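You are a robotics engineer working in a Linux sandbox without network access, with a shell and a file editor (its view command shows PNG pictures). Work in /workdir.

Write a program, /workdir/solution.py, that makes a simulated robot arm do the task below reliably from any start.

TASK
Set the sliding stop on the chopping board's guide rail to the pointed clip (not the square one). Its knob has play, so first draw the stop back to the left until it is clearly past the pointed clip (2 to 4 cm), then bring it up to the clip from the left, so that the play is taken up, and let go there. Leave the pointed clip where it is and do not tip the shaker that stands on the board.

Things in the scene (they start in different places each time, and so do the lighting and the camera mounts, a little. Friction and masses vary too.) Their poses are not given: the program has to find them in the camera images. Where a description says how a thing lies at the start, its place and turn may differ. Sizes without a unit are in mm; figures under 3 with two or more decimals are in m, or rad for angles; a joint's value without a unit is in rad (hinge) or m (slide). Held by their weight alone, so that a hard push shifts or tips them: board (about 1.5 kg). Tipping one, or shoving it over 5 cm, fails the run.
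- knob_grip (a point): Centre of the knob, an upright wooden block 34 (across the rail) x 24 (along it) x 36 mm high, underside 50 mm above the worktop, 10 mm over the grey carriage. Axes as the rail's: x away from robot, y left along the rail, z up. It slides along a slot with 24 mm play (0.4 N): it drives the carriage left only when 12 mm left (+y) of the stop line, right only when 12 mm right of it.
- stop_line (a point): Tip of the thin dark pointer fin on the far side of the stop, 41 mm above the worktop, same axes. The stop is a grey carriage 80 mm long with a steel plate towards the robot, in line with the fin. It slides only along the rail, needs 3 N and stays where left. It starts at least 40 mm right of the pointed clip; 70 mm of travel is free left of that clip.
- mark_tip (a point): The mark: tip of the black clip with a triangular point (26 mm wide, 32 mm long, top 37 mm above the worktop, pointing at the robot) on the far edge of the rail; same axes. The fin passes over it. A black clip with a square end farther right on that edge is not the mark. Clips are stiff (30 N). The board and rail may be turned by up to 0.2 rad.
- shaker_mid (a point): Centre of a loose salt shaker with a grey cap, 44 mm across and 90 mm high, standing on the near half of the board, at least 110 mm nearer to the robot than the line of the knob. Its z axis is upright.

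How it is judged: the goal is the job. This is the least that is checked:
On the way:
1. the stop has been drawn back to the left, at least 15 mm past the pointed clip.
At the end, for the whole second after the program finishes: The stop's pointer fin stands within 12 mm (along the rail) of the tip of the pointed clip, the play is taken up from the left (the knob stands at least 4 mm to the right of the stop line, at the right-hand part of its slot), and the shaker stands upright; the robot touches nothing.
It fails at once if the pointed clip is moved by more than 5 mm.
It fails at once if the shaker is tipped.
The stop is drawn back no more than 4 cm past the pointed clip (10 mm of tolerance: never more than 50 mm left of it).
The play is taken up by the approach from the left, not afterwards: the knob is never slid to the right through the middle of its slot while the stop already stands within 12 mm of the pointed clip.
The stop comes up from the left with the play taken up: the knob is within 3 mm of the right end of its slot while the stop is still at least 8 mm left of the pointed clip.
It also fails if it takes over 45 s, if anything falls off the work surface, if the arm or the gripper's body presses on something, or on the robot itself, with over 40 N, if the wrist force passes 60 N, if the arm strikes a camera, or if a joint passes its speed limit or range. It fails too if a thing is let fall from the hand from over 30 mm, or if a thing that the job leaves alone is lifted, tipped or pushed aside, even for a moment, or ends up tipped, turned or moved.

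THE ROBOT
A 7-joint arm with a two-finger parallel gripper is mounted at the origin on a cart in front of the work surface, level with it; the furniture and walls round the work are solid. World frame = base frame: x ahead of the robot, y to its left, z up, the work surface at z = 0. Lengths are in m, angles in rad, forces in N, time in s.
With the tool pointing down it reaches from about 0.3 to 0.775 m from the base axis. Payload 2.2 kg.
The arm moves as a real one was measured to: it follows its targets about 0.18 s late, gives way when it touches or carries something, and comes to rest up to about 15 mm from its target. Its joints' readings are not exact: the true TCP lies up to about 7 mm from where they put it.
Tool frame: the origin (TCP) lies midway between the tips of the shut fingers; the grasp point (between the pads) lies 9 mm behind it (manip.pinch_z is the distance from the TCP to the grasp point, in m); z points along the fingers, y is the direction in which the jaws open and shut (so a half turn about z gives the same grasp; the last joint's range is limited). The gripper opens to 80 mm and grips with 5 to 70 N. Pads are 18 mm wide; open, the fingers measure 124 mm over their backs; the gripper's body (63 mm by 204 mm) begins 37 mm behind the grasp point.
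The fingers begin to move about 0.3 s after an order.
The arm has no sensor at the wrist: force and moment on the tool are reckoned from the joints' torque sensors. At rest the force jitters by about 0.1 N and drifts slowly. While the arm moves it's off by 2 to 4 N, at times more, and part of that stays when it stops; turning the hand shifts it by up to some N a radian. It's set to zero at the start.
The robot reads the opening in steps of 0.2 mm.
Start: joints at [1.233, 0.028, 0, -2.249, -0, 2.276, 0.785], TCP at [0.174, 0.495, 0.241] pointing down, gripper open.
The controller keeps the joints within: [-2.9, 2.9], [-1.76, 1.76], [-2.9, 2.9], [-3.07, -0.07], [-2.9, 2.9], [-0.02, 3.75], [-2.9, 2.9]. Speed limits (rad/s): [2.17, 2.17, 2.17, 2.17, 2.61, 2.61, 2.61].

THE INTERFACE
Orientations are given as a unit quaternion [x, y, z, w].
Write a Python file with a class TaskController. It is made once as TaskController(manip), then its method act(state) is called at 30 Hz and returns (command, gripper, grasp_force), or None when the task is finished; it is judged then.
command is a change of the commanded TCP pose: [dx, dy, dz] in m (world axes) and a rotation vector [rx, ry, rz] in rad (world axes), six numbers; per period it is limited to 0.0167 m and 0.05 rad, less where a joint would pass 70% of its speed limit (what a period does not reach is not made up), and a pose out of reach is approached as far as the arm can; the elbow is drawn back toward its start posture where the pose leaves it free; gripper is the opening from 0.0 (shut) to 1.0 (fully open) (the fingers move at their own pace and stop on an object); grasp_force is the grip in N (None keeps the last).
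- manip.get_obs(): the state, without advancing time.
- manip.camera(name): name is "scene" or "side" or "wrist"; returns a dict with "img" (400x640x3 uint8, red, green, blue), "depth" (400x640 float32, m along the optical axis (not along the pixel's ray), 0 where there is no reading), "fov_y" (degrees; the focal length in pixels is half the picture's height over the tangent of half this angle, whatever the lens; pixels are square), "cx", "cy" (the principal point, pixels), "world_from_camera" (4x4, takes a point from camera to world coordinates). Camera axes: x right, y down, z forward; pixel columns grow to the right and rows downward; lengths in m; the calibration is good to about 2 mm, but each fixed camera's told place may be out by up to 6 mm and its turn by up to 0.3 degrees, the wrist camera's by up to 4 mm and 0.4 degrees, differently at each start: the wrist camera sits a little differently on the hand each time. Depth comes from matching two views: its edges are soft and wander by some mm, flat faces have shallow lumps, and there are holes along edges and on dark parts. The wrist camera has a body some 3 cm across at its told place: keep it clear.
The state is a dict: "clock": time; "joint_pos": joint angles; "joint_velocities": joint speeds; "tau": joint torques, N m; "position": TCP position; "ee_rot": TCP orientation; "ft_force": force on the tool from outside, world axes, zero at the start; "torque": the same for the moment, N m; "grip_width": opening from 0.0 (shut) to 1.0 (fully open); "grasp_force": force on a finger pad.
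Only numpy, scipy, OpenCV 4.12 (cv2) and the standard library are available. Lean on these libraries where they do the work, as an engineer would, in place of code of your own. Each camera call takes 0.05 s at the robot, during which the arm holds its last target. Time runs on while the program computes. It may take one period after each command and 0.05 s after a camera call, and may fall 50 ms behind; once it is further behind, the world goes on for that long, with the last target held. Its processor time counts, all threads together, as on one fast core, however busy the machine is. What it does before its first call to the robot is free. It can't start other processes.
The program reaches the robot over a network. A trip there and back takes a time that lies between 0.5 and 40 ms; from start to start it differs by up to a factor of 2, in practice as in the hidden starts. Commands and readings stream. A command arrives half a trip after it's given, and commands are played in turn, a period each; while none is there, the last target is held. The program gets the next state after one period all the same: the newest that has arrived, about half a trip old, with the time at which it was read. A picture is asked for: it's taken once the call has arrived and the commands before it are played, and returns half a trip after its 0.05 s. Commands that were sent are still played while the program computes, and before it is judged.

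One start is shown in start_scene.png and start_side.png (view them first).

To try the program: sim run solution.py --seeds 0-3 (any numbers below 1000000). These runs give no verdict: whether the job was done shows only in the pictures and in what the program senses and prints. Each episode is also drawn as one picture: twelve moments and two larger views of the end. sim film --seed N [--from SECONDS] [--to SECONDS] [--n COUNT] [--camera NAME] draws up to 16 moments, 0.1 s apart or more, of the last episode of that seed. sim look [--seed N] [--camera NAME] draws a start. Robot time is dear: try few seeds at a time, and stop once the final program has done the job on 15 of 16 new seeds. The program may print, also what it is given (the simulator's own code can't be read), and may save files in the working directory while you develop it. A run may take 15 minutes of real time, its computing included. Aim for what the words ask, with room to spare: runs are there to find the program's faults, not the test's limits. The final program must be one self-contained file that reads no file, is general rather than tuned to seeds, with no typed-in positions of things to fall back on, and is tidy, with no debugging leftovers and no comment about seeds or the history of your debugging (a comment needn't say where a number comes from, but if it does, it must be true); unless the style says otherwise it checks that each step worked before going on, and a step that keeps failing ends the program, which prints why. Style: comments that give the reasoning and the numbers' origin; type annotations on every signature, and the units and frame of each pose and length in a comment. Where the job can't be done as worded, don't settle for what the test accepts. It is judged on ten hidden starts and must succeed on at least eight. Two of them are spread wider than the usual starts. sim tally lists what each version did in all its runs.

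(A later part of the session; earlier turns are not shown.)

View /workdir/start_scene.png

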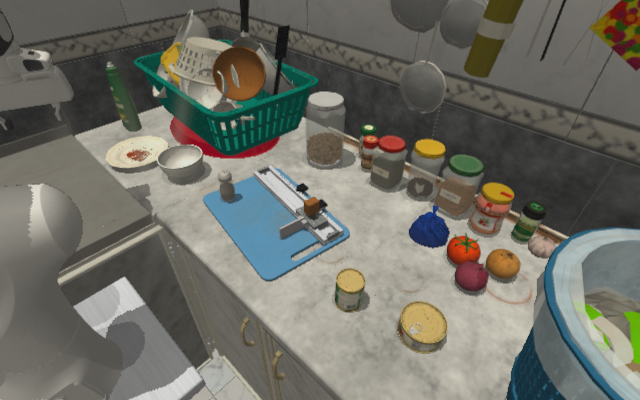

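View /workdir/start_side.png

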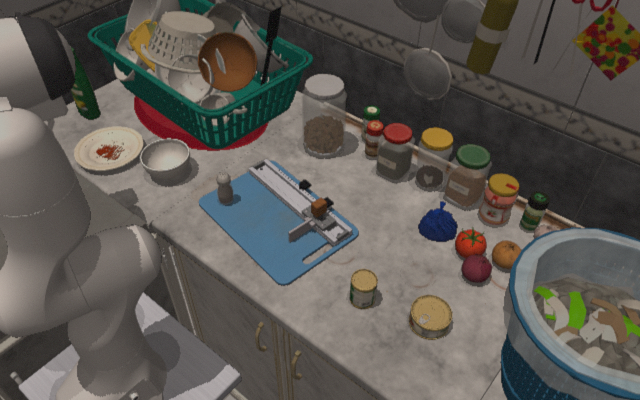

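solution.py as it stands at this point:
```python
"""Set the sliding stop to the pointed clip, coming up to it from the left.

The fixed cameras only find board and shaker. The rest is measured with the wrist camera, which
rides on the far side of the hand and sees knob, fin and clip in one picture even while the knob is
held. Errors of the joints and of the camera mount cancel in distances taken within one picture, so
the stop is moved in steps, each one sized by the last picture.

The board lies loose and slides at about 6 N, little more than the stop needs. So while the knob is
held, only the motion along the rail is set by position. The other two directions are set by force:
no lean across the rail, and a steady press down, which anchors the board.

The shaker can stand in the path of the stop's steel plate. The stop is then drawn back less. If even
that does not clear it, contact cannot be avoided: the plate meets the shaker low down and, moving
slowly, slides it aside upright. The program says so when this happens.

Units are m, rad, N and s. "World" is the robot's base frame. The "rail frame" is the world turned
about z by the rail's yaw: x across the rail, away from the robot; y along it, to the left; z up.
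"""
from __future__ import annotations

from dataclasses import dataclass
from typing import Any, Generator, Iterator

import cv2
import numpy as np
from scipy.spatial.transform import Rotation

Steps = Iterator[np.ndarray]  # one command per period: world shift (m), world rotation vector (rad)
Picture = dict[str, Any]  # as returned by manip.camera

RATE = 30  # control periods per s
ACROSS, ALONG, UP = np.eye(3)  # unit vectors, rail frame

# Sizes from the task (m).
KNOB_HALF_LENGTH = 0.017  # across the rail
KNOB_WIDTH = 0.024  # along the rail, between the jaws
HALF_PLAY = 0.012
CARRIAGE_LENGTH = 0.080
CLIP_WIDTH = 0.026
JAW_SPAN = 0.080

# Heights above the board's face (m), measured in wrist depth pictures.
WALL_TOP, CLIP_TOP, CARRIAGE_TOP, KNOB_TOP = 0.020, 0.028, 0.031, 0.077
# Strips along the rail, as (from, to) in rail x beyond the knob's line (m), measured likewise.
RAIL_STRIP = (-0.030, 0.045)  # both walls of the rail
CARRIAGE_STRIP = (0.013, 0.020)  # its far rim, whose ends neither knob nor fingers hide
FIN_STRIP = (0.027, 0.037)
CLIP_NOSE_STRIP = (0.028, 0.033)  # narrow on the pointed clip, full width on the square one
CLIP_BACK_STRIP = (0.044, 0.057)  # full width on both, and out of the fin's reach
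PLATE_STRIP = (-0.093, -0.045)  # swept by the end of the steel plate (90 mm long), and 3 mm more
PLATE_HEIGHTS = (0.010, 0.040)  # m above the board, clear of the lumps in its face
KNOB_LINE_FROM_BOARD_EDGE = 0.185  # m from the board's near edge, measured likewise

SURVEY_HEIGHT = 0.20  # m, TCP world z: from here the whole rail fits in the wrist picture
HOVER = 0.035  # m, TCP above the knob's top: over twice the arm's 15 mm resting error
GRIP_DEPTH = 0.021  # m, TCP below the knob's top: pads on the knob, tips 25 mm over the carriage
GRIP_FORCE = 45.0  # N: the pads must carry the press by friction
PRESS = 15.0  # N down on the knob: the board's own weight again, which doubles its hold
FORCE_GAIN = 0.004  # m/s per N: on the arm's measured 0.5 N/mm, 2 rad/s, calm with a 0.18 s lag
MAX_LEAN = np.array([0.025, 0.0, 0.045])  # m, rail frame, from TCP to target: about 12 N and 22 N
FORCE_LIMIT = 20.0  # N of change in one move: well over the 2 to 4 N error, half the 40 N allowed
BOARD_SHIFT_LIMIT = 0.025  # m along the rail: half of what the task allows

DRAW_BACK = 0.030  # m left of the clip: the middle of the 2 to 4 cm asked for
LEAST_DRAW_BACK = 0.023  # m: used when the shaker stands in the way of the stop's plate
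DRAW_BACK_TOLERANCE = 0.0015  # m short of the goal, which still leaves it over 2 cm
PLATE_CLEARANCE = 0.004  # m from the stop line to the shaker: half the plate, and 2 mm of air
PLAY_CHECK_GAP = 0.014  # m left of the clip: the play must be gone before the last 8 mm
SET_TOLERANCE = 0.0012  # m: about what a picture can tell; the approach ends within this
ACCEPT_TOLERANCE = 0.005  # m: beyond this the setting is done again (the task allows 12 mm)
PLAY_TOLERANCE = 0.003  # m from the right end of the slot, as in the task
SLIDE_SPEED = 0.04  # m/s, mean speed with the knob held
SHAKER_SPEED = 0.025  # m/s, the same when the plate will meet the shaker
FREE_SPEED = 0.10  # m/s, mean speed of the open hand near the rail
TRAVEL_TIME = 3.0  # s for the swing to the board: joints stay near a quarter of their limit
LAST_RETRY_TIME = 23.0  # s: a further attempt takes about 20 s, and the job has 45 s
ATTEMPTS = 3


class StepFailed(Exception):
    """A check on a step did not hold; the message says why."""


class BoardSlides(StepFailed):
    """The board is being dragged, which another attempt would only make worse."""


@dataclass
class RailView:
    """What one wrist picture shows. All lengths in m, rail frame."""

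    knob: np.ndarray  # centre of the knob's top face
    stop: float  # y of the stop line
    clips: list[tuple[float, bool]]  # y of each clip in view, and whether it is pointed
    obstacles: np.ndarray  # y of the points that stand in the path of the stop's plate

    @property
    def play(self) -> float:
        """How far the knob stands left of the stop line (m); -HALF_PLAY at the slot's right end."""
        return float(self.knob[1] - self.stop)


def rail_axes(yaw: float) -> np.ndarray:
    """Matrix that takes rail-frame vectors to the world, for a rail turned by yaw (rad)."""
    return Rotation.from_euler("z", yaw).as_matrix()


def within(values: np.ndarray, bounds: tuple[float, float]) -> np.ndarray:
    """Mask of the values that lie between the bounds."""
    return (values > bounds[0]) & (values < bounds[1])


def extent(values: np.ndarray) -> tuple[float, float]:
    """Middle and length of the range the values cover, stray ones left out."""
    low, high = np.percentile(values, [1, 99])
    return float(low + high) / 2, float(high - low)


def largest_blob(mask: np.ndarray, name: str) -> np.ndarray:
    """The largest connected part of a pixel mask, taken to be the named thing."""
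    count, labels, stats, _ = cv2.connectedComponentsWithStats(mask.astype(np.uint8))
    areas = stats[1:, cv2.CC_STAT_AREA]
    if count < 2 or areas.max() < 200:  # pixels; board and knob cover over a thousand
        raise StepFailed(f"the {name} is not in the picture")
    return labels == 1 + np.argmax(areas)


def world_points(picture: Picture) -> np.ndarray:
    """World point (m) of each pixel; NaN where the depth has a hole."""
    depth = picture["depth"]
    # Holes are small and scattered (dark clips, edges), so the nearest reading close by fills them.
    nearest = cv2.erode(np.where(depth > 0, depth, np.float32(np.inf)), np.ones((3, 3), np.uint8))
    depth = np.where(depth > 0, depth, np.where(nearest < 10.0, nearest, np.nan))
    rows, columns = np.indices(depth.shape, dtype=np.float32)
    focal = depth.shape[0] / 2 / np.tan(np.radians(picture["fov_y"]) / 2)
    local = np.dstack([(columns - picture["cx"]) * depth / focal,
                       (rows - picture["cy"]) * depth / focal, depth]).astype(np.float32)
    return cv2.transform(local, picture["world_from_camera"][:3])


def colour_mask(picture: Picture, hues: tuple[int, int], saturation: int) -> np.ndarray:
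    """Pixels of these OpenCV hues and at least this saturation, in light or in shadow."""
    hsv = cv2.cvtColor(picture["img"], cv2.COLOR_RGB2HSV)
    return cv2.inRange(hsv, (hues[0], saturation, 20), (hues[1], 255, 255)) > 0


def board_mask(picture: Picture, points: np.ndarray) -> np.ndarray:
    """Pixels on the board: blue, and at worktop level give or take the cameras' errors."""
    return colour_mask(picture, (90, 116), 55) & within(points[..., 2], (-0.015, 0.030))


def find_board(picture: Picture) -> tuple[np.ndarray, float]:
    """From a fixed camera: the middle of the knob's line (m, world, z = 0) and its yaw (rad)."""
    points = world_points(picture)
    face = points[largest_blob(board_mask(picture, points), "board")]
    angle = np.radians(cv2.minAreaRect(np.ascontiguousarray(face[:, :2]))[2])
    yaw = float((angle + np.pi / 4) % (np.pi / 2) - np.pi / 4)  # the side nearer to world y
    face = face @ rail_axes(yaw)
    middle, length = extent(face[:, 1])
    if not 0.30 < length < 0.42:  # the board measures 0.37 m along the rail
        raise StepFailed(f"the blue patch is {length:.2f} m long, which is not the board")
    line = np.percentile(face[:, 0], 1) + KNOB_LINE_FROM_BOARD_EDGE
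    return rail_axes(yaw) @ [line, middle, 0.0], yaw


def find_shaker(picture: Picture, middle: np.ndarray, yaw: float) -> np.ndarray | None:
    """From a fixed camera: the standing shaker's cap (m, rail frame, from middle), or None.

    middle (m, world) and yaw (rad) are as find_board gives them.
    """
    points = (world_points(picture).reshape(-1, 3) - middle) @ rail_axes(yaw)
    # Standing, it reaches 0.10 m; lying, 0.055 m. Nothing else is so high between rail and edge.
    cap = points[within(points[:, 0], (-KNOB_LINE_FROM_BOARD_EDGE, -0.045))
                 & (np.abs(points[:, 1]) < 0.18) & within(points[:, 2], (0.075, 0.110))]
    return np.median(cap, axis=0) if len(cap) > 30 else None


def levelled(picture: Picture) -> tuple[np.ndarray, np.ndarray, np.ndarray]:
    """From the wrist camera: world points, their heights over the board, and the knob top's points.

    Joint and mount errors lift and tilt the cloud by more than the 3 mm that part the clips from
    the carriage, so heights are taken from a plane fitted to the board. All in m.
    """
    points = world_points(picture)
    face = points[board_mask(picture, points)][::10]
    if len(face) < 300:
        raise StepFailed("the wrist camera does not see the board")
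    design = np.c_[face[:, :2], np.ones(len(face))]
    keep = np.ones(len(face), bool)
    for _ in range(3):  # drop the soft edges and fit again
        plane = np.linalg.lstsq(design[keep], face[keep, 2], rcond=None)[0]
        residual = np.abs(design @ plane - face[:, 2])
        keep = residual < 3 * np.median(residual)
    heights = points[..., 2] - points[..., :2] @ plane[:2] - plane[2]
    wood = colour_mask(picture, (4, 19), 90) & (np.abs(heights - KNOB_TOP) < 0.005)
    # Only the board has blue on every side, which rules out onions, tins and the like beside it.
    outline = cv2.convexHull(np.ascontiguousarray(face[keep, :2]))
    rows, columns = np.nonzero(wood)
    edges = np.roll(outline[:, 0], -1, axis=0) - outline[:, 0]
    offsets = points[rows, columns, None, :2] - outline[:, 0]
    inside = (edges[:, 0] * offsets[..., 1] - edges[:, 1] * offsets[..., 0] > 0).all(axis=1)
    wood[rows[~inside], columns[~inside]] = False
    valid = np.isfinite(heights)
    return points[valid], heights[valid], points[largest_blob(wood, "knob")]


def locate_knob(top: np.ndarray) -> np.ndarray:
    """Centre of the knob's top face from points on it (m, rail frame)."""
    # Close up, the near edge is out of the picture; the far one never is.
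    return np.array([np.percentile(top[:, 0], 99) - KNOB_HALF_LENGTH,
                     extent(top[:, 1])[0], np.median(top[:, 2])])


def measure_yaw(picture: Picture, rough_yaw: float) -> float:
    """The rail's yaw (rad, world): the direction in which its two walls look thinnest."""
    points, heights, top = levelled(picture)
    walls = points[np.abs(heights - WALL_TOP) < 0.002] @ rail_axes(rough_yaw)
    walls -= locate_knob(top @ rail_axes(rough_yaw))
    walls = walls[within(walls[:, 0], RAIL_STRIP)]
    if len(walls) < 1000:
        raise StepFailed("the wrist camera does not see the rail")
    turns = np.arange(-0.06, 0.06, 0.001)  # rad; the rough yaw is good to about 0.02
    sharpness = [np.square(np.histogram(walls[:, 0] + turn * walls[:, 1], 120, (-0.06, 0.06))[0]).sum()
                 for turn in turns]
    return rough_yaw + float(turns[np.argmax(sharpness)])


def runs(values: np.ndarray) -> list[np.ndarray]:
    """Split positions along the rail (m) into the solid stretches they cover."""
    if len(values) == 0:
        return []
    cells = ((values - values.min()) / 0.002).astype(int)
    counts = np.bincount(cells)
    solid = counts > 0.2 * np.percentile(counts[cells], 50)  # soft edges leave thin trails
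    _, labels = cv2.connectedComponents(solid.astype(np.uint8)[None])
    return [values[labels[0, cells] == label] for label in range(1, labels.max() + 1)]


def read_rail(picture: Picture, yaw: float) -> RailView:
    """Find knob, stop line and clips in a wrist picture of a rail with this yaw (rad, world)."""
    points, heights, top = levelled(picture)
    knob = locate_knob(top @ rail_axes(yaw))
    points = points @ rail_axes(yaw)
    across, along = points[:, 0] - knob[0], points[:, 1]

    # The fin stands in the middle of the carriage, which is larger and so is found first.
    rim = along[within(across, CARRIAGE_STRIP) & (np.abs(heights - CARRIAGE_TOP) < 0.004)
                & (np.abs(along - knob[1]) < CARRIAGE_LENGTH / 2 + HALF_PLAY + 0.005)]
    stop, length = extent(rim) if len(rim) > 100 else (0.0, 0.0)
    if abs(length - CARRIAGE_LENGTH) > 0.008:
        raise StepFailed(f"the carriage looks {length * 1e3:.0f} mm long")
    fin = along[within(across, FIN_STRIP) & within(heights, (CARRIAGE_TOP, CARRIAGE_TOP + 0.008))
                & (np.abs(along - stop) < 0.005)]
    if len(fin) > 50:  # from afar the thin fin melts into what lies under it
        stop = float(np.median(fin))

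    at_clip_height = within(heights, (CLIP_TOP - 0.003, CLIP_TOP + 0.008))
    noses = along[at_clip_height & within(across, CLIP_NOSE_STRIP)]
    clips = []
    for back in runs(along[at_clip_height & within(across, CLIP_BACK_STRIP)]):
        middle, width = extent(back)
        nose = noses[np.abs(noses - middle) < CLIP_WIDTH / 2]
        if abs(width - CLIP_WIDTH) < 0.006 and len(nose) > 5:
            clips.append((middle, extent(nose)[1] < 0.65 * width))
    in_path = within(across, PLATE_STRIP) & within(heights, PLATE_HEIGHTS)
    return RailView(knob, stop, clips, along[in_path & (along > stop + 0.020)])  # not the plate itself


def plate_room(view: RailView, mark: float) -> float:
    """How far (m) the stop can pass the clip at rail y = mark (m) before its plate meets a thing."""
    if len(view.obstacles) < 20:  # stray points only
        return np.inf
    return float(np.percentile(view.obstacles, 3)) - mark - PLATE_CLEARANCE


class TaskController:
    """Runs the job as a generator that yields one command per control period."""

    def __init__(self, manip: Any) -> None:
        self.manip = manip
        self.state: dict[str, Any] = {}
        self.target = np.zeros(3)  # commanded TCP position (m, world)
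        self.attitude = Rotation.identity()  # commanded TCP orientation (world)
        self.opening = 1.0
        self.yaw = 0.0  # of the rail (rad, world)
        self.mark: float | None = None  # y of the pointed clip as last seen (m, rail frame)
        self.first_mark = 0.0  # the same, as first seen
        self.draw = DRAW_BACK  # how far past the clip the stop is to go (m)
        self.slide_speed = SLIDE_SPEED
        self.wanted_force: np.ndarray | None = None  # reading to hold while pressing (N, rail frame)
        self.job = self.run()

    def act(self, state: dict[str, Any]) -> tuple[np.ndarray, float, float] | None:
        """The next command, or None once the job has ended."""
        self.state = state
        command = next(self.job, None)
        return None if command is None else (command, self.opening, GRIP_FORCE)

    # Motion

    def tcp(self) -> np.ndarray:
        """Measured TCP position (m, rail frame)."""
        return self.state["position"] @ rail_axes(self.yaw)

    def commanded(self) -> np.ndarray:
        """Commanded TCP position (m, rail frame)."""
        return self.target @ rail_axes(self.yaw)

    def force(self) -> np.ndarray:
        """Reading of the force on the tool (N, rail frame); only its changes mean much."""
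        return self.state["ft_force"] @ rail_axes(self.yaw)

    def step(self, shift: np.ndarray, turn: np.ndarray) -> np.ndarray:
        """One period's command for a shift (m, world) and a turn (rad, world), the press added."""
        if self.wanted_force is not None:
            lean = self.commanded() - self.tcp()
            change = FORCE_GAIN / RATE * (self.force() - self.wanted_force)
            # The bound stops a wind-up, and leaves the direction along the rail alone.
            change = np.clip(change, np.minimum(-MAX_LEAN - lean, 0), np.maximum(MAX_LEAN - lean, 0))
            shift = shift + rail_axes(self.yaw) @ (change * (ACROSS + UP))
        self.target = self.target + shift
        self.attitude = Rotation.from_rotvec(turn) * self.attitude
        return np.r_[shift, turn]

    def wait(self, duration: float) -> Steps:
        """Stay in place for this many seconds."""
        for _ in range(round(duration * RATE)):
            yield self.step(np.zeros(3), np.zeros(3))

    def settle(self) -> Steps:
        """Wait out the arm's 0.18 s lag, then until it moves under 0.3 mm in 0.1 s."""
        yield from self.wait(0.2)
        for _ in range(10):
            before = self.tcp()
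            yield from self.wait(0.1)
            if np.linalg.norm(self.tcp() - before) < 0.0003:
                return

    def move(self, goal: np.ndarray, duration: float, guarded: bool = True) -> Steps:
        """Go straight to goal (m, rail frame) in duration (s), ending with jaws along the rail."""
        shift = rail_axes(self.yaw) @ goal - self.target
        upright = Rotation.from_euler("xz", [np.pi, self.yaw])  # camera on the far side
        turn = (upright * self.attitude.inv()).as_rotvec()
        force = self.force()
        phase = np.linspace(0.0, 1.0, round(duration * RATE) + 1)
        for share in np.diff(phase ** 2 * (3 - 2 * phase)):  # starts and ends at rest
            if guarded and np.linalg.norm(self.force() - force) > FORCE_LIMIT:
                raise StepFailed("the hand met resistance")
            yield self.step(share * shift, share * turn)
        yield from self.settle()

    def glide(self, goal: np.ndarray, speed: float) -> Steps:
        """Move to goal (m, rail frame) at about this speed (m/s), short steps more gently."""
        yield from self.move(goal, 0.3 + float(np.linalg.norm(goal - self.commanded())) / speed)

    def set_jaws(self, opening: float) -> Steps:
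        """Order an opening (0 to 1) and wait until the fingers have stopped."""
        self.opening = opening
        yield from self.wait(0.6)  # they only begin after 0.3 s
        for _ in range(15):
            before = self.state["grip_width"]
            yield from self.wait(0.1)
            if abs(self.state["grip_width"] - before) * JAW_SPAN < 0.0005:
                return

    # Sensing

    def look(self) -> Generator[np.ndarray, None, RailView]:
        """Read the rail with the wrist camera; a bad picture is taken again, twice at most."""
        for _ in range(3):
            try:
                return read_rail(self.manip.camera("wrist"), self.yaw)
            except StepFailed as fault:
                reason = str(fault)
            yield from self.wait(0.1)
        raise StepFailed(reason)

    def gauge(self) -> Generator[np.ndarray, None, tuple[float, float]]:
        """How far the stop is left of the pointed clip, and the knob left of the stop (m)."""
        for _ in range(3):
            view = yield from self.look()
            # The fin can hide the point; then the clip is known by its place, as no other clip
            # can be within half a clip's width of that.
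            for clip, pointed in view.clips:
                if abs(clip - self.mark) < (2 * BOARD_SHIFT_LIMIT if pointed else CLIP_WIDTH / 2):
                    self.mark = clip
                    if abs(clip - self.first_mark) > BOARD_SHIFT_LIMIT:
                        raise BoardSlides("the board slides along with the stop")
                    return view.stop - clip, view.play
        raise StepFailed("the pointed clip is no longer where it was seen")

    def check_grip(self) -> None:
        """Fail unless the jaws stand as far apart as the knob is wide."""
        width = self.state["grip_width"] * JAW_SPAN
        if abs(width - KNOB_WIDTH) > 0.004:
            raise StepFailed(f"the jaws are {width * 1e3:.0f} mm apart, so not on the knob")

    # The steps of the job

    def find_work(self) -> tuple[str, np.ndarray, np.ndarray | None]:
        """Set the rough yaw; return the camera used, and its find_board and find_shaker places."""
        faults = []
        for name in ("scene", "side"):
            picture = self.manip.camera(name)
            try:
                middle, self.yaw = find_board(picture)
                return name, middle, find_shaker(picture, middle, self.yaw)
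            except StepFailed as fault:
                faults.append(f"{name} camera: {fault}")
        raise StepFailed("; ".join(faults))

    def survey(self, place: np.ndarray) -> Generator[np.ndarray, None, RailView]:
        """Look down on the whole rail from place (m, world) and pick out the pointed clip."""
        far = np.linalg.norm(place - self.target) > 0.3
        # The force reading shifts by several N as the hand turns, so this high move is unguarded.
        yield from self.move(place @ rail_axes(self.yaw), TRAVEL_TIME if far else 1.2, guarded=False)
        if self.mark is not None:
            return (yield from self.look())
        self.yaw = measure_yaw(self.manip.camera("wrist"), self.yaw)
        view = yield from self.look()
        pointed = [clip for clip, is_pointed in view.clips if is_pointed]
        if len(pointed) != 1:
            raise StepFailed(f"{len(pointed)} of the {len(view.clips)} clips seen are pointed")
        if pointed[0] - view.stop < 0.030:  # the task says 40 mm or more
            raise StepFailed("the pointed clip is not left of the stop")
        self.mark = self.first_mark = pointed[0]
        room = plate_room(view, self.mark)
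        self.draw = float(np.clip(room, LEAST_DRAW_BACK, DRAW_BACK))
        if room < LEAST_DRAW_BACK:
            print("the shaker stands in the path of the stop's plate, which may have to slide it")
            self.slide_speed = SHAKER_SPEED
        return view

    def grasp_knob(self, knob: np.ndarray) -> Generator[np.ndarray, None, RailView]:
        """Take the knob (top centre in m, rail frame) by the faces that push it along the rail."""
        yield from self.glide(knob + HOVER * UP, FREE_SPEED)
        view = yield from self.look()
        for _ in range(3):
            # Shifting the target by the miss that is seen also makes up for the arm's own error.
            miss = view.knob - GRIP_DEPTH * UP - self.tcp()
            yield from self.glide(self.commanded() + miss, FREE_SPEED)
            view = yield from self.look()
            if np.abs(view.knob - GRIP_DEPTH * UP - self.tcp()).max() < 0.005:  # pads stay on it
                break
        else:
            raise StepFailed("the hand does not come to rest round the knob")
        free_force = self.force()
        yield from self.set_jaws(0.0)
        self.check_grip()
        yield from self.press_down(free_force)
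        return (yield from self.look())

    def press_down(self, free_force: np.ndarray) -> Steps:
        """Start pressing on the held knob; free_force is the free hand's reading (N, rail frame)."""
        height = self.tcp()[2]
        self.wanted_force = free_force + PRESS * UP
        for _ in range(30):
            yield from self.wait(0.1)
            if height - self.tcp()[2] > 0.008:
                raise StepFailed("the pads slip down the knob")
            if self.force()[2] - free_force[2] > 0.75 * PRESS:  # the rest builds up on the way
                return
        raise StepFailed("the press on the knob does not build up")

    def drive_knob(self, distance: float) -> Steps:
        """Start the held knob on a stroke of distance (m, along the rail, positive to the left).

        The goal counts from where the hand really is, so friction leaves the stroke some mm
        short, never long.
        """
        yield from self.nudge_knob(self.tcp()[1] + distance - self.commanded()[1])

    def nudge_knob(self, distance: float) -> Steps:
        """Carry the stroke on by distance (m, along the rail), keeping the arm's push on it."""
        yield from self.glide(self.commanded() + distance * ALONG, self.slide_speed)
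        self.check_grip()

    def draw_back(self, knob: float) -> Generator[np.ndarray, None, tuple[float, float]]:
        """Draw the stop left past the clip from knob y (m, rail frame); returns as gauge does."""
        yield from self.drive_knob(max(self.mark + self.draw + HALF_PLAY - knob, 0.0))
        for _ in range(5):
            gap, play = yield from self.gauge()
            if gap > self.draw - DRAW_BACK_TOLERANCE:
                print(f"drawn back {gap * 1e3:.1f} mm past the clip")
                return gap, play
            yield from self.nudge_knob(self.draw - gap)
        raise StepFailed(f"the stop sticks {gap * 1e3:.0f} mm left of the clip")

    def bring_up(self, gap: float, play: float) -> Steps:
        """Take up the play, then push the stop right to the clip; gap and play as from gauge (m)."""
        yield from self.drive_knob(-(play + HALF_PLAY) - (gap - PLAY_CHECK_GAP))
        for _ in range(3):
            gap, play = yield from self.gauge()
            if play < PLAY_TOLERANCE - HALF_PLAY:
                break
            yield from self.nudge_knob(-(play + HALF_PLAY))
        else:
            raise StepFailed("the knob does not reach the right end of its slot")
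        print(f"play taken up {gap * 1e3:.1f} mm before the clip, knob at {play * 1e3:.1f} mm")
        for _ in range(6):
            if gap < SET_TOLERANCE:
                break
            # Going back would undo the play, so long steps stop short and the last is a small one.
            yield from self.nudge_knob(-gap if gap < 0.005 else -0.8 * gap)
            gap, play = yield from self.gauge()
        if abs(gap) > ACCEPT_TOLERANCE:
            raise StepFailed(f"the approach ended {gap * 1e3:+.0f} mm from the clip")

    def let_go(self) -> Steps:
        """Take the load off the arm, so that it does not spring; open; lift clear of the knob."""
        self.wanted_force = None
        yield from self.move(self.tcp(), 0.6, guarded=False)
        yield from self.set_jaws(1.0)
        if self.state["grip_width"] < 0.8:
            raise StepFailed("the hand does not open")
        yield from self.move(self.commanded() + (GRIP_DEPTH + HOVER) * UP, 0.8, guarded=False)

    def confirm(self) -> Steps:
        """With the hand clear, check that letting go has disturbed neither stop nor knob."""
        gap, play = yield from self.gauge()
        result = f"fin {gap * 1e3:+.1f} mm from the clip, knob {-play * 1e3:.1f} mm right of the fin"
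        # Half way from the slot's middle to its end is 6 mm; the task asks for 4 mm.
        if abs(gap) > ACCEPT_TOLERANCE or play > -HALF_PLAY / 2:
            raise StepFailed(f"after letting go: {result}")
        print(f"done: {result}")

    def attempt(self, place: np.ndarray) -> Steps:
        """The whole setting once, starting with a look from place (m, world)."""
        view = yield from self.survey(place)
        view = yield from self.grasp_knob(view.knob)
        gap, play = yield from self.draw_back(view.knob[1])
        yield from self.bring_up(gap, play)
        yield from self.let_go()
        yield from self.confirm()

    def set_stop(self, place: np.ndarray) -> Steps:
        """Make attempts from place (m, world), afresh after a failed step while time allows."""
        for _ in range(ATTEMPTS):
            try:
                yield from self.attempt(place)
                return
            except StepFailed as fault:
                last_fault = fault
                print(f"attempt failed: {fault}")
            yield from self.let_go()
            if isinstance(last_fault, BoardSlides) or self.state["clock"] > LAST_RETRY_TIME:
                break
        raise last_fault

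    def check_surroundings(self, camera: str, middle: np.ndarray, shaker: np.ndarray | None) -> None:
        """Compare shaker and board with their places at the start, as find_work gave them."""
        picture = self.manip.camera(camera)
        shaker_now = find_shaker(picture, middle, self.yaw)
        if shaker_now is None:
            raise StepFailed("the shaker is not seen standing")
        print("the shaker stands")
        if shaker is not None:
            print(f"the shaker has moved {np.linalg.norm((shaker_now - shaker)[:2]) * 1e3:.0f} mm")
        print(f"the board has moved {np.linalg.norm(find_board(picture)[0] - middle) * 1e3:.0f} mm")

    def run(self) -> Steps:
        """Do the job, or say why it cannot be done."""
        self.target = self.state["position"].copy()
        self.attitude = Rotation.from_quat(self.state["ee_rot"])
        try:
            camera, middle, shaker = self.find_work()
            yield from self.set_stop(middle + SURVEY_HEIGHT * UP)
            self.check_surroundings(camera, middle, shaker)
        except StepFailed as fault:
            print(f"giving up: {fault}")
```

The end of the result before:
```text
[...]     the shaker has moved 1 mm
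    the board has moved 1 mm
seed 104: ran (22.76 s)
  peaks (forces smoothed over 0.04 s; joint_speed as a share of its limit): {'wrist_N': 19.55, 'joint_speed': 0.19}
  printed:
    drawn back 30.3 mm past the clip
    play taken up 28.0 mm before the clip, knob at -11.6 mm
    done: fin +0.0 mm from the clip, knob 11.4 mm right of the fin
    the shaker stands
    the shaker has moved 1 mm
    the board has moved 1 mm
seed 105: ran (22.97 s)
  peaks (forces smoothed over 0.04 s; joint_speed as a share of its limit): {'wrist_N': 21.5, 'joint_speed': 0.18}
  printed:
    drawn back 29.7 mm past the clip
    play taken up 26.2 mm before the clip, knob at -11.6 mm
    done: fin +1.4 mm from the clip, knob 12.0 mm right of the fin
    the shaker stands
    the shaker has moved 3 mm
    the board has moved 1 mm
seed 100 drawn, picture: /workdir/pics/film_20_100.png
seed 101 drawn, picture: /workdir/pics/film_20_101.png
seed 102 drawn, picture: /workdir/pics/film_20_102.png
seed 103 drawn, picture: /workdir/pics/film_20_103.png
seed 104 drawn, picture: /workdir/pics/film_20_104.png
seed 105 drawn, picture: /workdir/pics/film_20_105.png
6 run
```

```bash
cd /workdir; cat > dev/exp.txt <<'E'
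class TaskController(TaskController):
    def attempt(s,place):
        yield from s.survey(place)
E
cat solution.py dev/wrap.txt dev/exp.txt > dev/run.py; sim run dev/run.py --seeds 102 | tee dev/out.txt; N=$(grep dump dev/out.txt | awk '{print $2}')
cat > dev/c.py <<'E'
import sys,pickle;sys.path.insert(0,'/workdir')
from solution import *
from dev.u import hm
S,L=pickle.load(open(f'dev/r_{sys.argv[1]}.pkl','rb'))
W=[(c,y) for nm,c,st,y in S if nm=='wrist'];yaw=W[1][1]
for c,_ in W:
  v=read_rail(c,yaw);print(v.clips)
  P,h,top=levelled(c);P=P@rail_axes(yaw);x=P[:,0]-v.knob[0];y=P[:,1]
  m=within(h,(CLIP_TOP-.003,CLIP_TOP+.008))
  for b in runs(y[m&within(x,CLIP_BACK_STRIP)]):
     mid,w=extent(b);k=abs(y-mid)<.013;nose=y[m&within(x,CLIP_NOSE_STRIP)&k]
     print('  ',len(b),round(mid,4),round(w,4),len(nose),extent(nose) if len(nose) else 0,'h',np.median(h[m&k&within(x,CLIP_BACK_STRIP)]).round(4),'x',np.percentile(x[m&k&(x>.024)&(x<.08)],[1,99]).round(4))
c=W[1][0]
cv2.imwrite('m.png',np.vstack([cv2.resize(z[30:230],None,fx=2.5,fy=2.5,interpolation=0) for z in(c['img'][...,::-1],hm(c,0,.06))]))
E
python3 dev/c.py $N
```

View /workdir/m.png

```text
seed 102: ran (9.47 s)
  peaks (forces smoothed over 0.04 s; joint_speed as a share of its limit): {'wrist_N': 0.73, 'joint_speed': 0.21}
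  printed:
    attempt failed: 0 of the 1 clips seen are pointed
    the shaker stands
    the shaker has moved 1 mm
    the board has moved 0 mm
    dump 81149
seed 102 drawn, picture: /workdir/pics/film_21_102.png
1 run
[(-0.01657648873026655, False), (0.02448906043921929, True)]
   727 -0.0166 0.0229 184 (-0.01568976715916646, 0.02350055998592492) h 0.0274 x [0.03   0.0606]
   787 0.0245 0.024 14 (0.025736622444690337, 0.004020477318928704) h 0.0274 x [0.0331 0.0604]
[(-0.016195682921845582, False)]
   751 -0.0162 0.0236 149 (-0.01584065250732527, 0.024155543950765176) h 0.0274 x [0.0304 0.0612]
   785 0.0242 0.0242 5 (0.02454903159110661, 0.002611281995454573) h 0.0276 x [0.0337 0.0603]
[(-0.0167951233876434, False), (0.024264118400977783, True)]
   724 -0.0168 0.0239 152 (-0.016764900582209287, 0.023795108940734788) h 0.0276 x [0.0302 0.0604]
   746 0.0243 0.0232 21 (0.02537701348984932, 0.004070995396007894) h 0.0274 x [0.0323 0.0605]
[(-0.016556398337844135, False), (0.02424324712131294, True)]
   738 -0.0166 0.0234 174 (-0.016380352770117665, 0.025083270754754864) h 0.0275 x [0.0301 0.0604]
   752 0.0242 0.0237 24 (0.02454194095797637, 0.004593608772496968) h 0.0274 x [0.0324 0.0605]
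```

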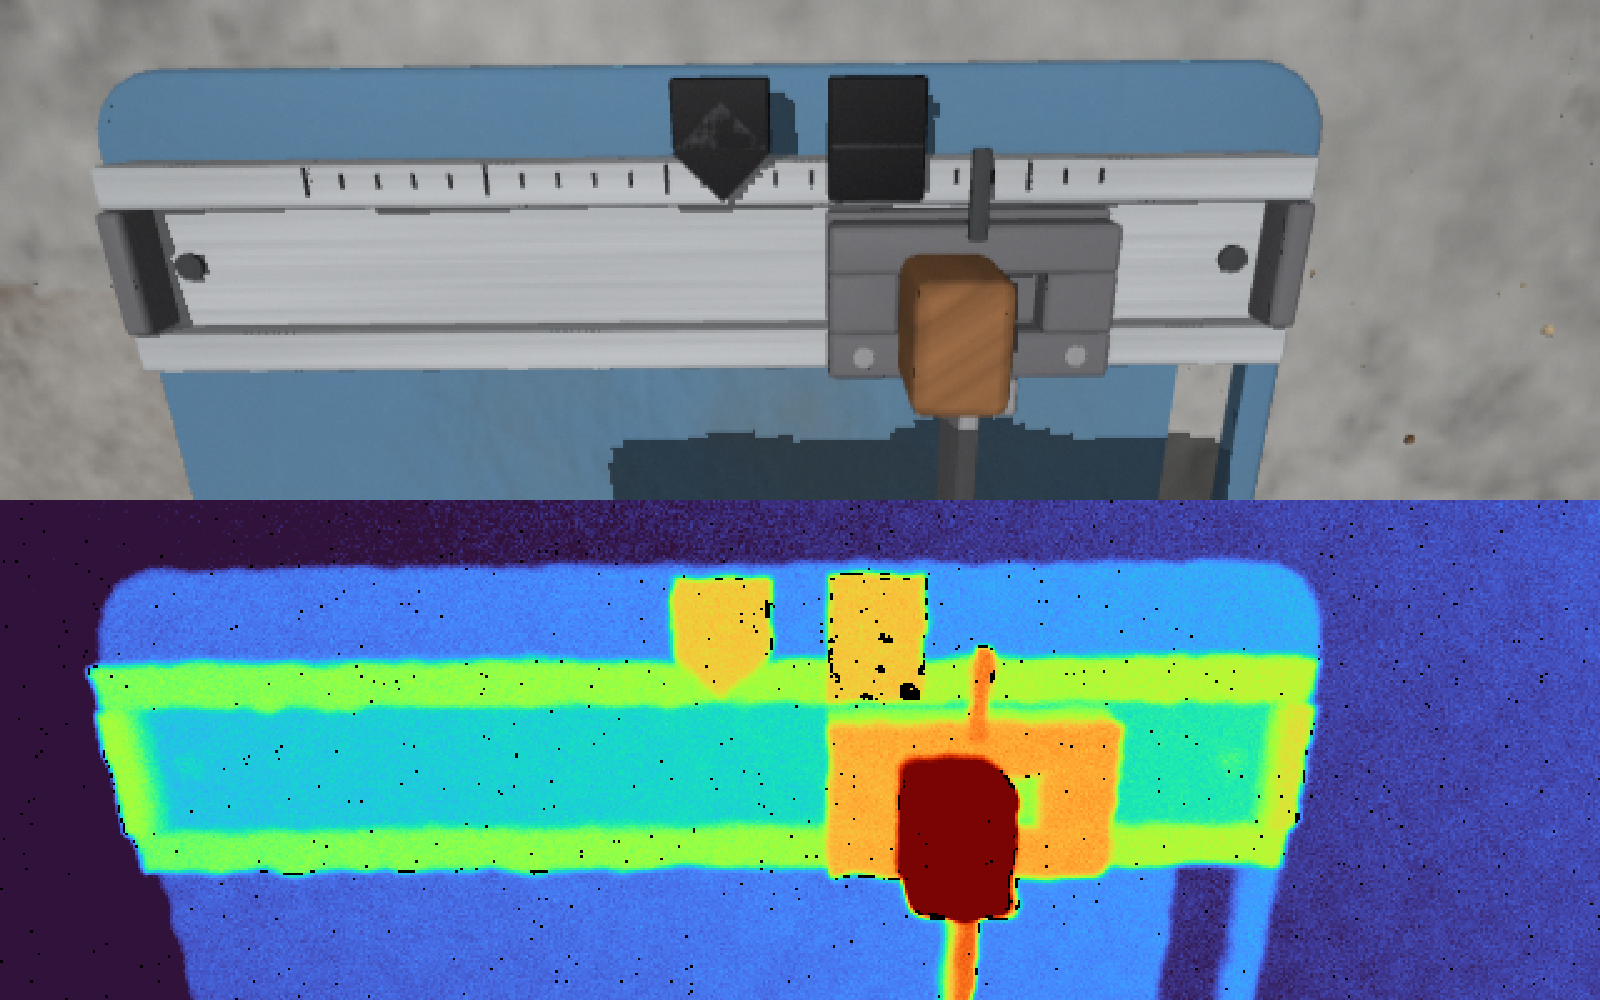

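```bash
cd /workdir; python3 - <<'E'
s=open('solution.py').read()
def rep(a,b):
    global s
    assert s.count(a)==1,a
    s=s.replace(a,b)
rep("CLIP_NOSE_STRIP = (0.028, 0.033)","CLIP_NOSE_STRIP = (0.028, 0.035)")
rep('''        if abs(width - CLIP_WIDTH) < 0.006 and len(nose) > 5:
            clips.append((middle, extent(nose)[1] < 0.65 * width))
''','''        nose_width = extent(nose)[1] if len(nose) > 5 else 0.0  # soft edges can blur a point away
        if abs(width - CLIP_WIDTH) < 0.007:
            clips.append((middle, nose_width < 0.75 * width))
''')
rep('''            for clip, pointed in view.clips:
''','''            for clip, pointed in sorted(view.clips, key=lambda seen: abs(seen[0] - self.mark)):
''')
open('solution.py','w').write(s)
E
cat > dev/mg.py <<'E'
import sys,pickle,glob;sys.path.insert(0,'/workdir')
from solution import *
for f in sorted(glob.glob('dev/r_*.pkl')):
  S,L=pickle.load(open(f,'rb'));W=[(c,y) for nm,c,st,y in S if nm=='wrist'];yaw=W[1][1];print(f)
  for i,(c,_) in enumerate(W):
    v=read_rail(c,yaw)
    P,h,top=levelled(c);P=P@rail_axes(yaw);x=P[:,0]-v.knob[0];y=P[:,1]
    m=within(h,(CLIP_TOP-.003,CLIP_TOP+.008));o=[]
    rim=within(x,CARRIAGE_STRIP)&(abs(h-CARRIAGE_TOP)<.004)&(abs(y-v.knob[1])<.057);mid,ln=extent(y[rim])
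    for b in runs(y[m&within(x,CLIP_BACK_STRIP)]):
      c0,w=extent(b);k=abs(y-c0)<.013;nose=y[m&within(x,CLIP_NOSE_STRIP)&k]
      o.append('w%.0f r%.2f h%.1f'%(w*1e3,extent(nose)[1]/w if len(nose)>5 else 0,1e3*np.median(h[m&k&within(x,CLIP_BACK_STRIP)])))
    if i in(1,2,4,5,len(W)-3,len(W)-2):print('  ',i,'len %.0f mid-fin %.1f knobh %.1f'%(ln*1e3,(mid-v.stop)*1e3,1e3*np.median(h[(abs(x)<.01)&(abs(y-v.knob[1])<.008)&(h>.06)&(h<.09)])),o,[p for _,p in v.clips])
E
python3 dev/mg.py
```

```text
dev/r_101686.pkl
   1 len 78 mid-fin -0.6 knobh 76.7 ['w23 r1.09 h27.5', 'w25 r0.50 h27.5'] [False, True]
   2 len 77 mid-fin -0.8 knobh 76.8 ['w25 r1.01 h27.4', 'w25 r0.55 h27.6'] [False, True]
   4 len 77 mid-fin -0.2 knobh 76.7 ['w25 r1.02 h27.5', 'w11 r0.94 h27.4'] [False]
   5 len 77 mid-fin -0.3 knobh 76.8 ['w25 r0.99 h27.4', 'w24 r0.77 h27.5'] [False, False]
   9 len 77 mid-fin -0.2 knobh 76.8 ['w25 r1.01 h27.4', 'w25 r0.52 h27.4'] [False, True]
   10 len 78 mid-fin 0.8 knobh 76.8 ['w24 r1.02 h27.4', 'w25 r0.44 h27.5'] [False, True]
dev/r_103241.pkl
   1 len 75 mid-fin 0.0 knobh 76.2 ['w24 r1.05 h27.4', 'w24 r0.38 h27.3'] [False, True]
   2 len 76 mid-fin 0.2 knobh 76.1 ['w24 r1.04 h27.3', 'w26 r0.49 h27.3'] [False, True]
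   4 len 76 mid-fin -0.2 knobh 76.1 ['w25 r1.01 h27.2', 'w25 r0.55 h27.2'] [False, True]
   5 len 76 mid-fin -0.1 knobh 76.1 ['w25 r0.99 h27.3', 'w24 r0.73 h27.2'] [False, True]
   10 len 76 mid-fin 0.3 knobh 76.1 ['w25 r1.01 h27.2', 'w24 r0.46 h27.3'] [False, True]
   11 len 76 mid-fin 0.3 knobh 76.1 ['w25 r0.97 h27.3', 'w24 r0.43 h27.2'] [False, True]
dev/r_71584.pkl
   1 len 76 mid-fin -0.7 knobh 76.5 ['w24 r1.01 h27.5', 'w24 r0.47 h27.4'] [False, True]
   2 len 77 mid-fin -0.3 knobh 76.5 ['w24 r1.03 h27.4', 'w26 r0.51 h27.4'] [False, True]
   4 len 76 mid-fin -0.3 knobh 76.5 ['w25 r1.00 h27.3'] [False]
   5 len 77 mid-fin -0.4 knobh 76.4 ['w25 r1.00 h27.4', 'w24 r0.50 h27.3'] [False, True]
   9 len 77 mid-fin 0.1 knobh 76.5 ['w25 r1.00 h27.3', 'w25 r0.43 h27.3'] [False, True]
   10 len 77 mid-fin 0.0 knobh 76.4 ['w25 r1.00 h27.3', 'w24 r0.46 h27.4'] [False, True]
dev/r_80850.pkl
   1 len 77 mid-fin 0.5 knobh 76.4 ['w24 r0.97 h27.5', 'w24 r0.38 h27.5'] [False, True]
   2 len 76 mid-fin 0.4 knobh 76.4 ['w4 r1.01 h28.9', 'w25 r1.02 h27.4', 'w26 r0.49 h27.5'] [False, True]
   4 len 77 mid-fin 0.1 knobh 76.4 ['w25 r1.00 h27.3'] [False]
   5 len 77 mid-fin -0.1 knobh 76.4 ['w25 r0.98 h27.4', 'w24 r0.76 h27.4'] [False, False]
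   9 len 77 mid-fin -0.1 knobh 76.4 ['w25 r0.97 h27.4', 'w25 r0.50 h27.3'] [False, True]
   10 len 77 mid-fin -0.2 knobh 76.4 ['w25 r0.98 h27.3', 'w25 r0.51 h27.3'] [False, True]
dev/r_81149.pkl
   1 len 76 mid-fin -0.1 knobh 76.3 ['w24 r1.05 h27.4', 'w24 r0.31 h27.6'] [False, True]
   2 len 76 mid-fin -0.5 knobh 76.3 ['w24 r1.00 h27.6', 'w23 r0.35 h27.4'] [False, True]
dev/r_85515.pkl
   1 len 76 mid-fin 0.1 knobh 76.0 ['w24 r1.04 h27.4', 'w23 r0.32 h27.3'] [False, True]
   2 len 77 mid-fin -0.0 knobh 76.0 ['w25 r1.00 h27.2', 'w25 r0.57 h27.5'] [False, True]
   4 len 76 mid-fin 0.2 knobh 76.1 ['w25 r1.00 h27.1'] [False]
   5 len 76 mid-fin 0.1 knobh 76.1 ['w24 r1.02 h27.3', 'w24 r0.47 h27.2'] [False, True]
   9 len 76 mid-fin 0.2 knobh 76.1 ['w25 r0.99 h27.3', 'w25 r0.47 h27.2'] [False, True]
   10 len 76 mid-fin 0.1 knobh 76.1 ['w25 r1.02 h27.3', 'w25 r0.42 h27.2'] [False, True]
dev/r_90403.pkl
   1 len 76 mid-fin 0.1 knobh 76.4 ['w25 r1.00 h27.4', 'w25 r0.42 h27.6'] [False, True]
   2 len 77 mid-fin -0.1 knobh 76.5 ['w24 r1.01 h27.4', 'w25 r0.53 h27.4'] [False, True]
   4 len 76 mid-fin -0.2 knobh 76.5 ['w25 r1.00 h27.4'] [False]
   5 len 76 mid-fin -0.1 knobh 76.5 ['w25 r0.72 h27.4'] [True]
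   10 len 77 mid-fin 0.1 knobh 76.6 ['w23 r1.05 h27.4', 'w25 r0.47 h27.4'] [False, True]
   11 len 76 mid-fin 0.6 knobh 76.5 ['w26 r0.97 h27.3', 'w25 r0.43 h27.4'] [False, True]
dev/r_92417.pkl
   1 len 78 mid-fin -0.4 knobh 76.9 ['w24 r1.07 h27.6', 'w24 r0.42 h27.7'] [False, True]
   2 len 76 mid-fin -0.3 knobh 76.8 ['w25 r1.01 h27.5', 'w25 r0.48 h27.7'] [False, True]
   4 len 77 mid-fin 0.1 knobh 76.9 ['w25 r1.02 h27.4', 'w7 r0.99 h27.3'] [False]
   5 len 77 mid-fin -0.1 knobh 76.9 ['w25 r0.99 h27.5', 'w24 r0.75 h27.5'] [False, False]
   10 len 77 mid-fin -0.1 knobh 76.9 ['w25 r1.00 h27.5', 'w25 r0.44 h27.5'] [False, True]
   11 len 78 mid-fin -0.7 knobh 76.8 ['w24 r1.03 h27.5', 'w24 r0.44 h27.5'] [False, True]
dev/r_96891.pkl
   1 len 77 mid-fin 0.3 knobh 76.6 ['w24 r1.01 h27.4', 'w24 r0.41 h27.5'] [False, True]
   2 len 76 mid-fin 0.5 knobh 76.4 ['w23 r1.06 h27.4', 'w26 r0.43 h27.5'] [False, True]
   4 len 75 mid-fin 0.5 knobh 76.4 ['w24 r1.03 h27.3', 'w18 r0.74 h27.4'] [False]
   5 len 77 mid-fin -0.3 knobh 76.4 ['w15 r1.30 h27.3', 'w24 r0.48 h27.3'] [True]
   9 len 77 mid-fin -0.2 knobh 76.5 ['w25 r0.99 h27.3', 'w25 r0.48 h27.3'] [False, True]
   10 len 76 mid-fin 0.3 knobh 76.4 ['w25 r1.01 h27.4', 'w25 r0.39 h27.4'] [False, True]
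```

```bash
cd /workdir; sed -i 's/if abs(length - CARRIAGE_LENGTH) > 0.008:/if abs(length - CARRIAGE_LENGTH) > 0.011:  # soft edges take up to 5 mm off it/' solution.py; sim run solution.py --seeds 200-207 | grep -v drawn,
```

```text
seed 200: ran (27.58 s)
  peaks (forces smoothed over 0.04 s; joint_speed as a share of its limit): {'wrist_N': 19.89, 'joint_speed': 0.23}
  printed:
    the shaker stands in the path of the stop's plate, which may have to slide it
    drawn back 23.6 mm past the clip
    play taken up 23.0 mm before the clip, knob at -11.7 mm
    done: fin +1.9 mm from the clip, knob 11.5 mm right of the fin
    the shaker stands
    the shaker has moved 67 mm
    the board has moved 2 mm
seed 201: ran (22.24 s)
  peaks (forces smoothed over 0.04 s; joint_speed as a share of its limit): {'wrist_N': 19.46, 'joint_speed': 0.25}
  printed:
    drawn back 30.3 mm past the clip
    play taken up 23.3 mm before the clip, knob at -11.3 mm
    done: fin +0.5 mm from the clip, knob 10.6 mm right of the fin
    the shaker stands
    the shaker has moved 3 mm
    the board has moved 0 mm
seed 202: ran (23.54 s)
  peaks (forces smoothed over 0.04 s; joint_speed as a share of its limit): {'wrist_N': 20.44, 'joint_speed': 0.26}
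  printed:
    drawn back 30.7 mm past the clip
    play taken up 23.1 mm before the clip, knob at -11.3 mm
    done: fin +0.7 mm from the clip, knob 11.2 mm right of the fin
    the shaker stands
    the shaker has moved 1 mm
    the board has moved 1 mm
seed 203: ran (22.92 s)
  peaks (forces smoothed over 0.04 s; joint_speed as a share of its limit): {'wrist_N': 21.39, 'joint_speed': 0.24}
  printed:
    drawn back 30.6 mm past the clip
    play taken up 24.6 mm before the clip, knob at -11.7 mm
    done: fin +0.5 mm from the clip, knob 11.4 mm right of the fin
    the shaker stands
    the shaker has moved 1 mm
    the board has moved 1 mm
seed 204: ran (22.96 s)
  peaks (forces smoothed over 0.04 s; joint_speed as a share of its limit): {'wrist_N': 19.68, 'joint_speed': 0.16}
  printed:
    drawn back 29.8 mm past the clip
    play taken up 28.7 mm before the clip, knob at -12.2 mm
    done: fin +0.1 mm from the clip, knob 11.7 mm right of the fin
    the shaker stands
    the shaker has moved 0 mm
    the board has moved 1 mm
seed 205: ran (23.14 s)
  peaks (forces smoothed over 0.04 s; joint_speed as a share of its limit): {'wrist_N': 18.35, 'joint_speed': 0.29}
  printed:
    drawn back 30.4 mm past the clip
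    play taken up 24.7 mm before the clip, knob at -11.2 mm
    done: fin +1.3 mm from the clip, knob 11.2 mm right of the fin
    the shaker stands
    the shaker has moved 3 mm
    the board has moved 1 mm
seed 206: ran (22.35 s)
  peaks (forces smoothed over 0.04 s; joint_speed as a share of its limit): {'wrist_N': 22.31, 'joint_speed': 0.22}
  printed:
    drawn back 30.2 mm past the clip
    play taken up 25.0 mm before the clip, knob at -11.7 mm
    done: fin +0.3 mm from the clip, knob 11.0 mm right of the fin
    the shaker stands
    the shaker has moved 3 mm
    the board has moved 0 mm
seed 207: ran (22.77 s)
  peaks (forces smoothed over 0.04 s; joint_speed as a share of its limit): {'wrist_N': 19.99, 'joint_speed': 0.21}
  printed:
    drawn back 30.8 mm past the clip
    play taken up 26.2 mm before the clip, knob at -11.6 mm
    done: fin +0.3 mm from the clip, knob 11.6 mm right of the fin
    the shaker stands
    the shaker has moved 5 mm
    the board has moved 3 mm
8 run
```

View /workdir/pics/film_29_200.png

```bash
cd /workdir; ls pics | grep _20; sim run solution.py --seeds 208-215 | grep -v drawn,
```

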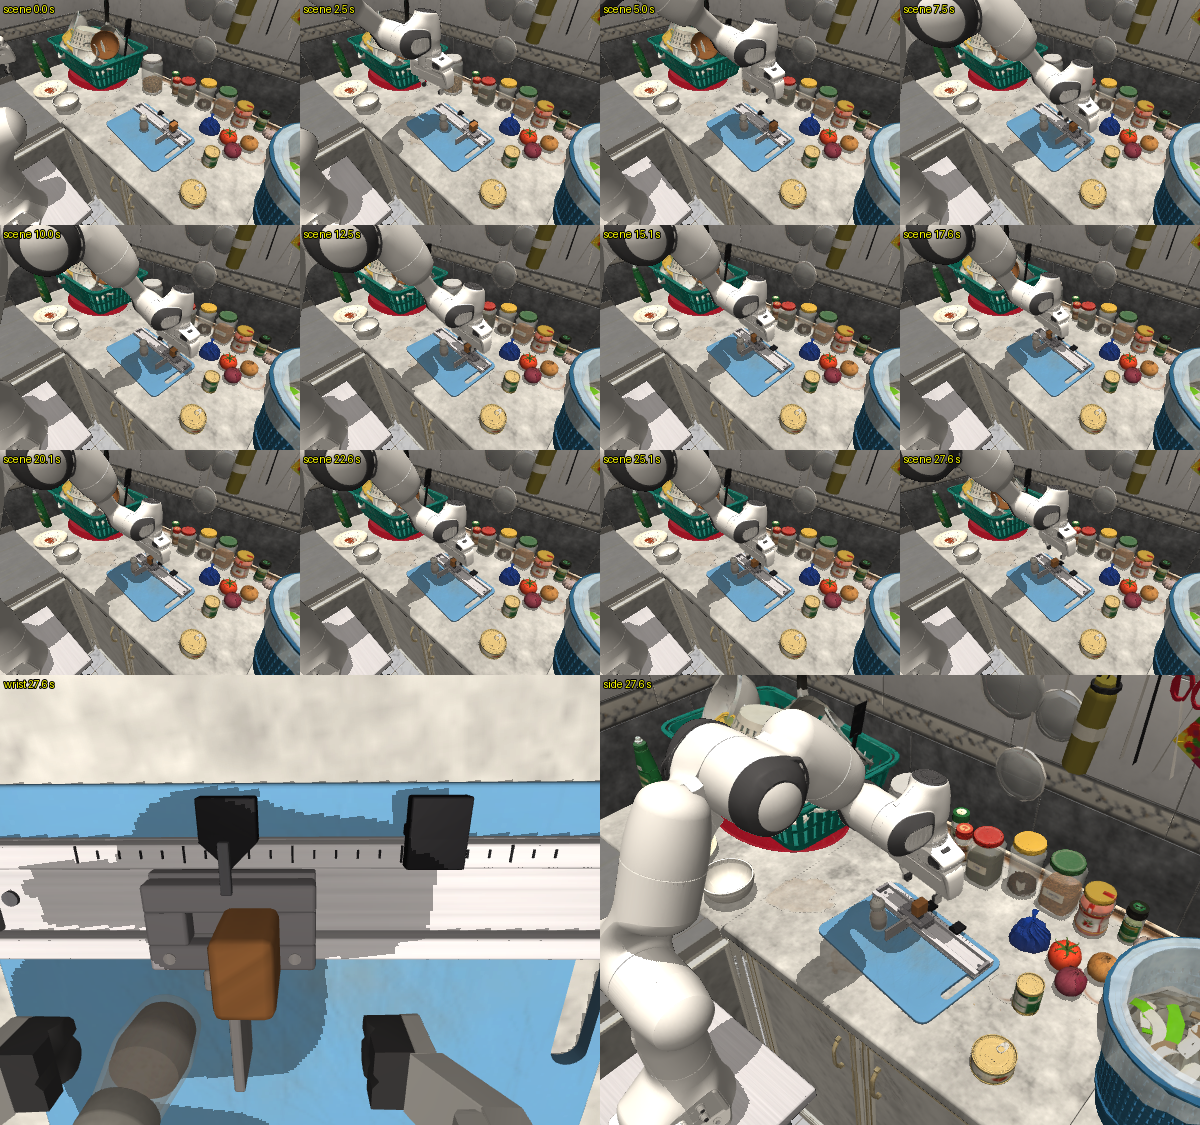

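```text
film_20_100.png
film_20_101.png
film_20_102.png
film_20_103.png
film_20_104.png
film_20_105.png
film_29_200.png
film_29_201.png
film_29_202.png
film_29_203.png
film_29_204.png
film_29_205.png
film_29_206.png
film_29_207.png
seed 208: ran (24.02 s)
  peaks (forces smoothed over 0.04 s; joint_speed as a share of its limit): {'wrist_N': 18.04, 'joint_speed': 0.19}
  printed:
    drawn back 30.6 mm past the clip
    play taken up 26.1 mm before the clip, knob at -11.4 mm
    done: fin +0.4 mm from the clip, knob 11.2 mm right of the fin
    the shaker stands
    the shaker has moved 2 mm
    the board has moved 3 mm
seed 209: ran (23.09 s)
  peaks (forces smoothed over 0.04 s; joint_speed as a share of its limit): {'wrist_N': 19.48, 'joint_speed': 0.19}
  printed:
    drawn back 28.2 mm past the clip
    play taken up 27.1 mm before the clip, knob at -11.8 mm
    done: fin +0.6 mm from the clip, knob 11.8 mm right of the fin
    the shaker stands
    the shaker has moved 2 mm
    the board has moved 1 mm
seed 210: ran (21.0 s)
  peaks (forces smoothed over 0.04 s; joint_speed as a share of its limit): {'wrist_N': 20.8, 'joint_speed': 0.16}
  printed:
    drawn back 30.2 mm past the clip
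    play taken up 27.4 mm before the clip, knob at -12.1 mm
    done: fin +0.0 mm from the clip, knob 11.7 mm right of the fin
    the shaker stands
    the shaker has moved 3 mm
    the board has moved 1 mm
seed 211: ran (23.23 s)
  peaks (forces smoothed over 0.04 s; joint_speed as a share of its limit): {'wrist_N': 18.83, 'joint_speed': 0.21}
  printed:
    drawn back 30.7 mm past the clip
    play taken up 26.5 mm before the clip, knob at -11.1 mm
    done: fin +0.2 mm from the clip, knob 10.9 mm right of the fin
    the shaker stands
    the shaker has moved 2 mm
    the board has moved 0 mm
seed 212: ran (22.82 s)
  peaks (forces smoothed over 0.04 s; joint_speed as a share of its limit): {'wrist_N': 20.98, 'joint_speed': 0.19}
  printed:
    drawn back 30.4 mm past the clip
    play taken up 24.0 mm before the clip, knob at -11.8 mm
    done: fin +1.1 mm from the clip, knob 11.4 mm right of the fin
    the shaker stands
    the shaker has moved 3 mm
    the board has moved 0 mm
seed 213: ran (21.93 s)
  peaks (forces smoothed over 0.04 s; joint_speed as a share of its limit): {'wrist_N': 22.63, 'joint_speed': 0.18}
  printed:
    drawn back 30.1 mm past the clip
    play taken up 27.4 mm before the clip, knob at -11.8 mm
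    done: fin +0.6 mm from the clip, knob 11.9 mm right of the fin
    the shaker stands
    the shaker has moved 2 mm
    the board has moved 2 mm
seed 214: ran (23.8 s)
  peaks (forces smoothed over 0.04 s; joint_speed as a share of its limit): {'wrist_N': 18.03, 'joint_speed': 0.21}
  printed:
    drawn back 30.7 mm past the clip
    play taken up 23.1 mm before the clip, knob at -11.4 mm
    done: fin +0.4 mm from the clip, knob 11.4 mm right of the fin
    the shaker stands
    the shaker has moved 2 mm
    the board has moved 0 mm
seed 215: ran (21.87 s)
  peaks (forces smoothed over 0.04 s; joint_speed as a share of its limit): {'wrist_N': 20.23, 'joint_speed': 0.2}
  printed:
    drawn back 30.9 mm past the clip
    play taken up 23.4 mm before the clip, knob at -11.6 mm
    done: fin +1.3 mm from the clip, knob 11.7 mm right of the fin
    the shaker stands
    the shaker has moved 2 mm
    the board has moved 1 mm
8 run
```

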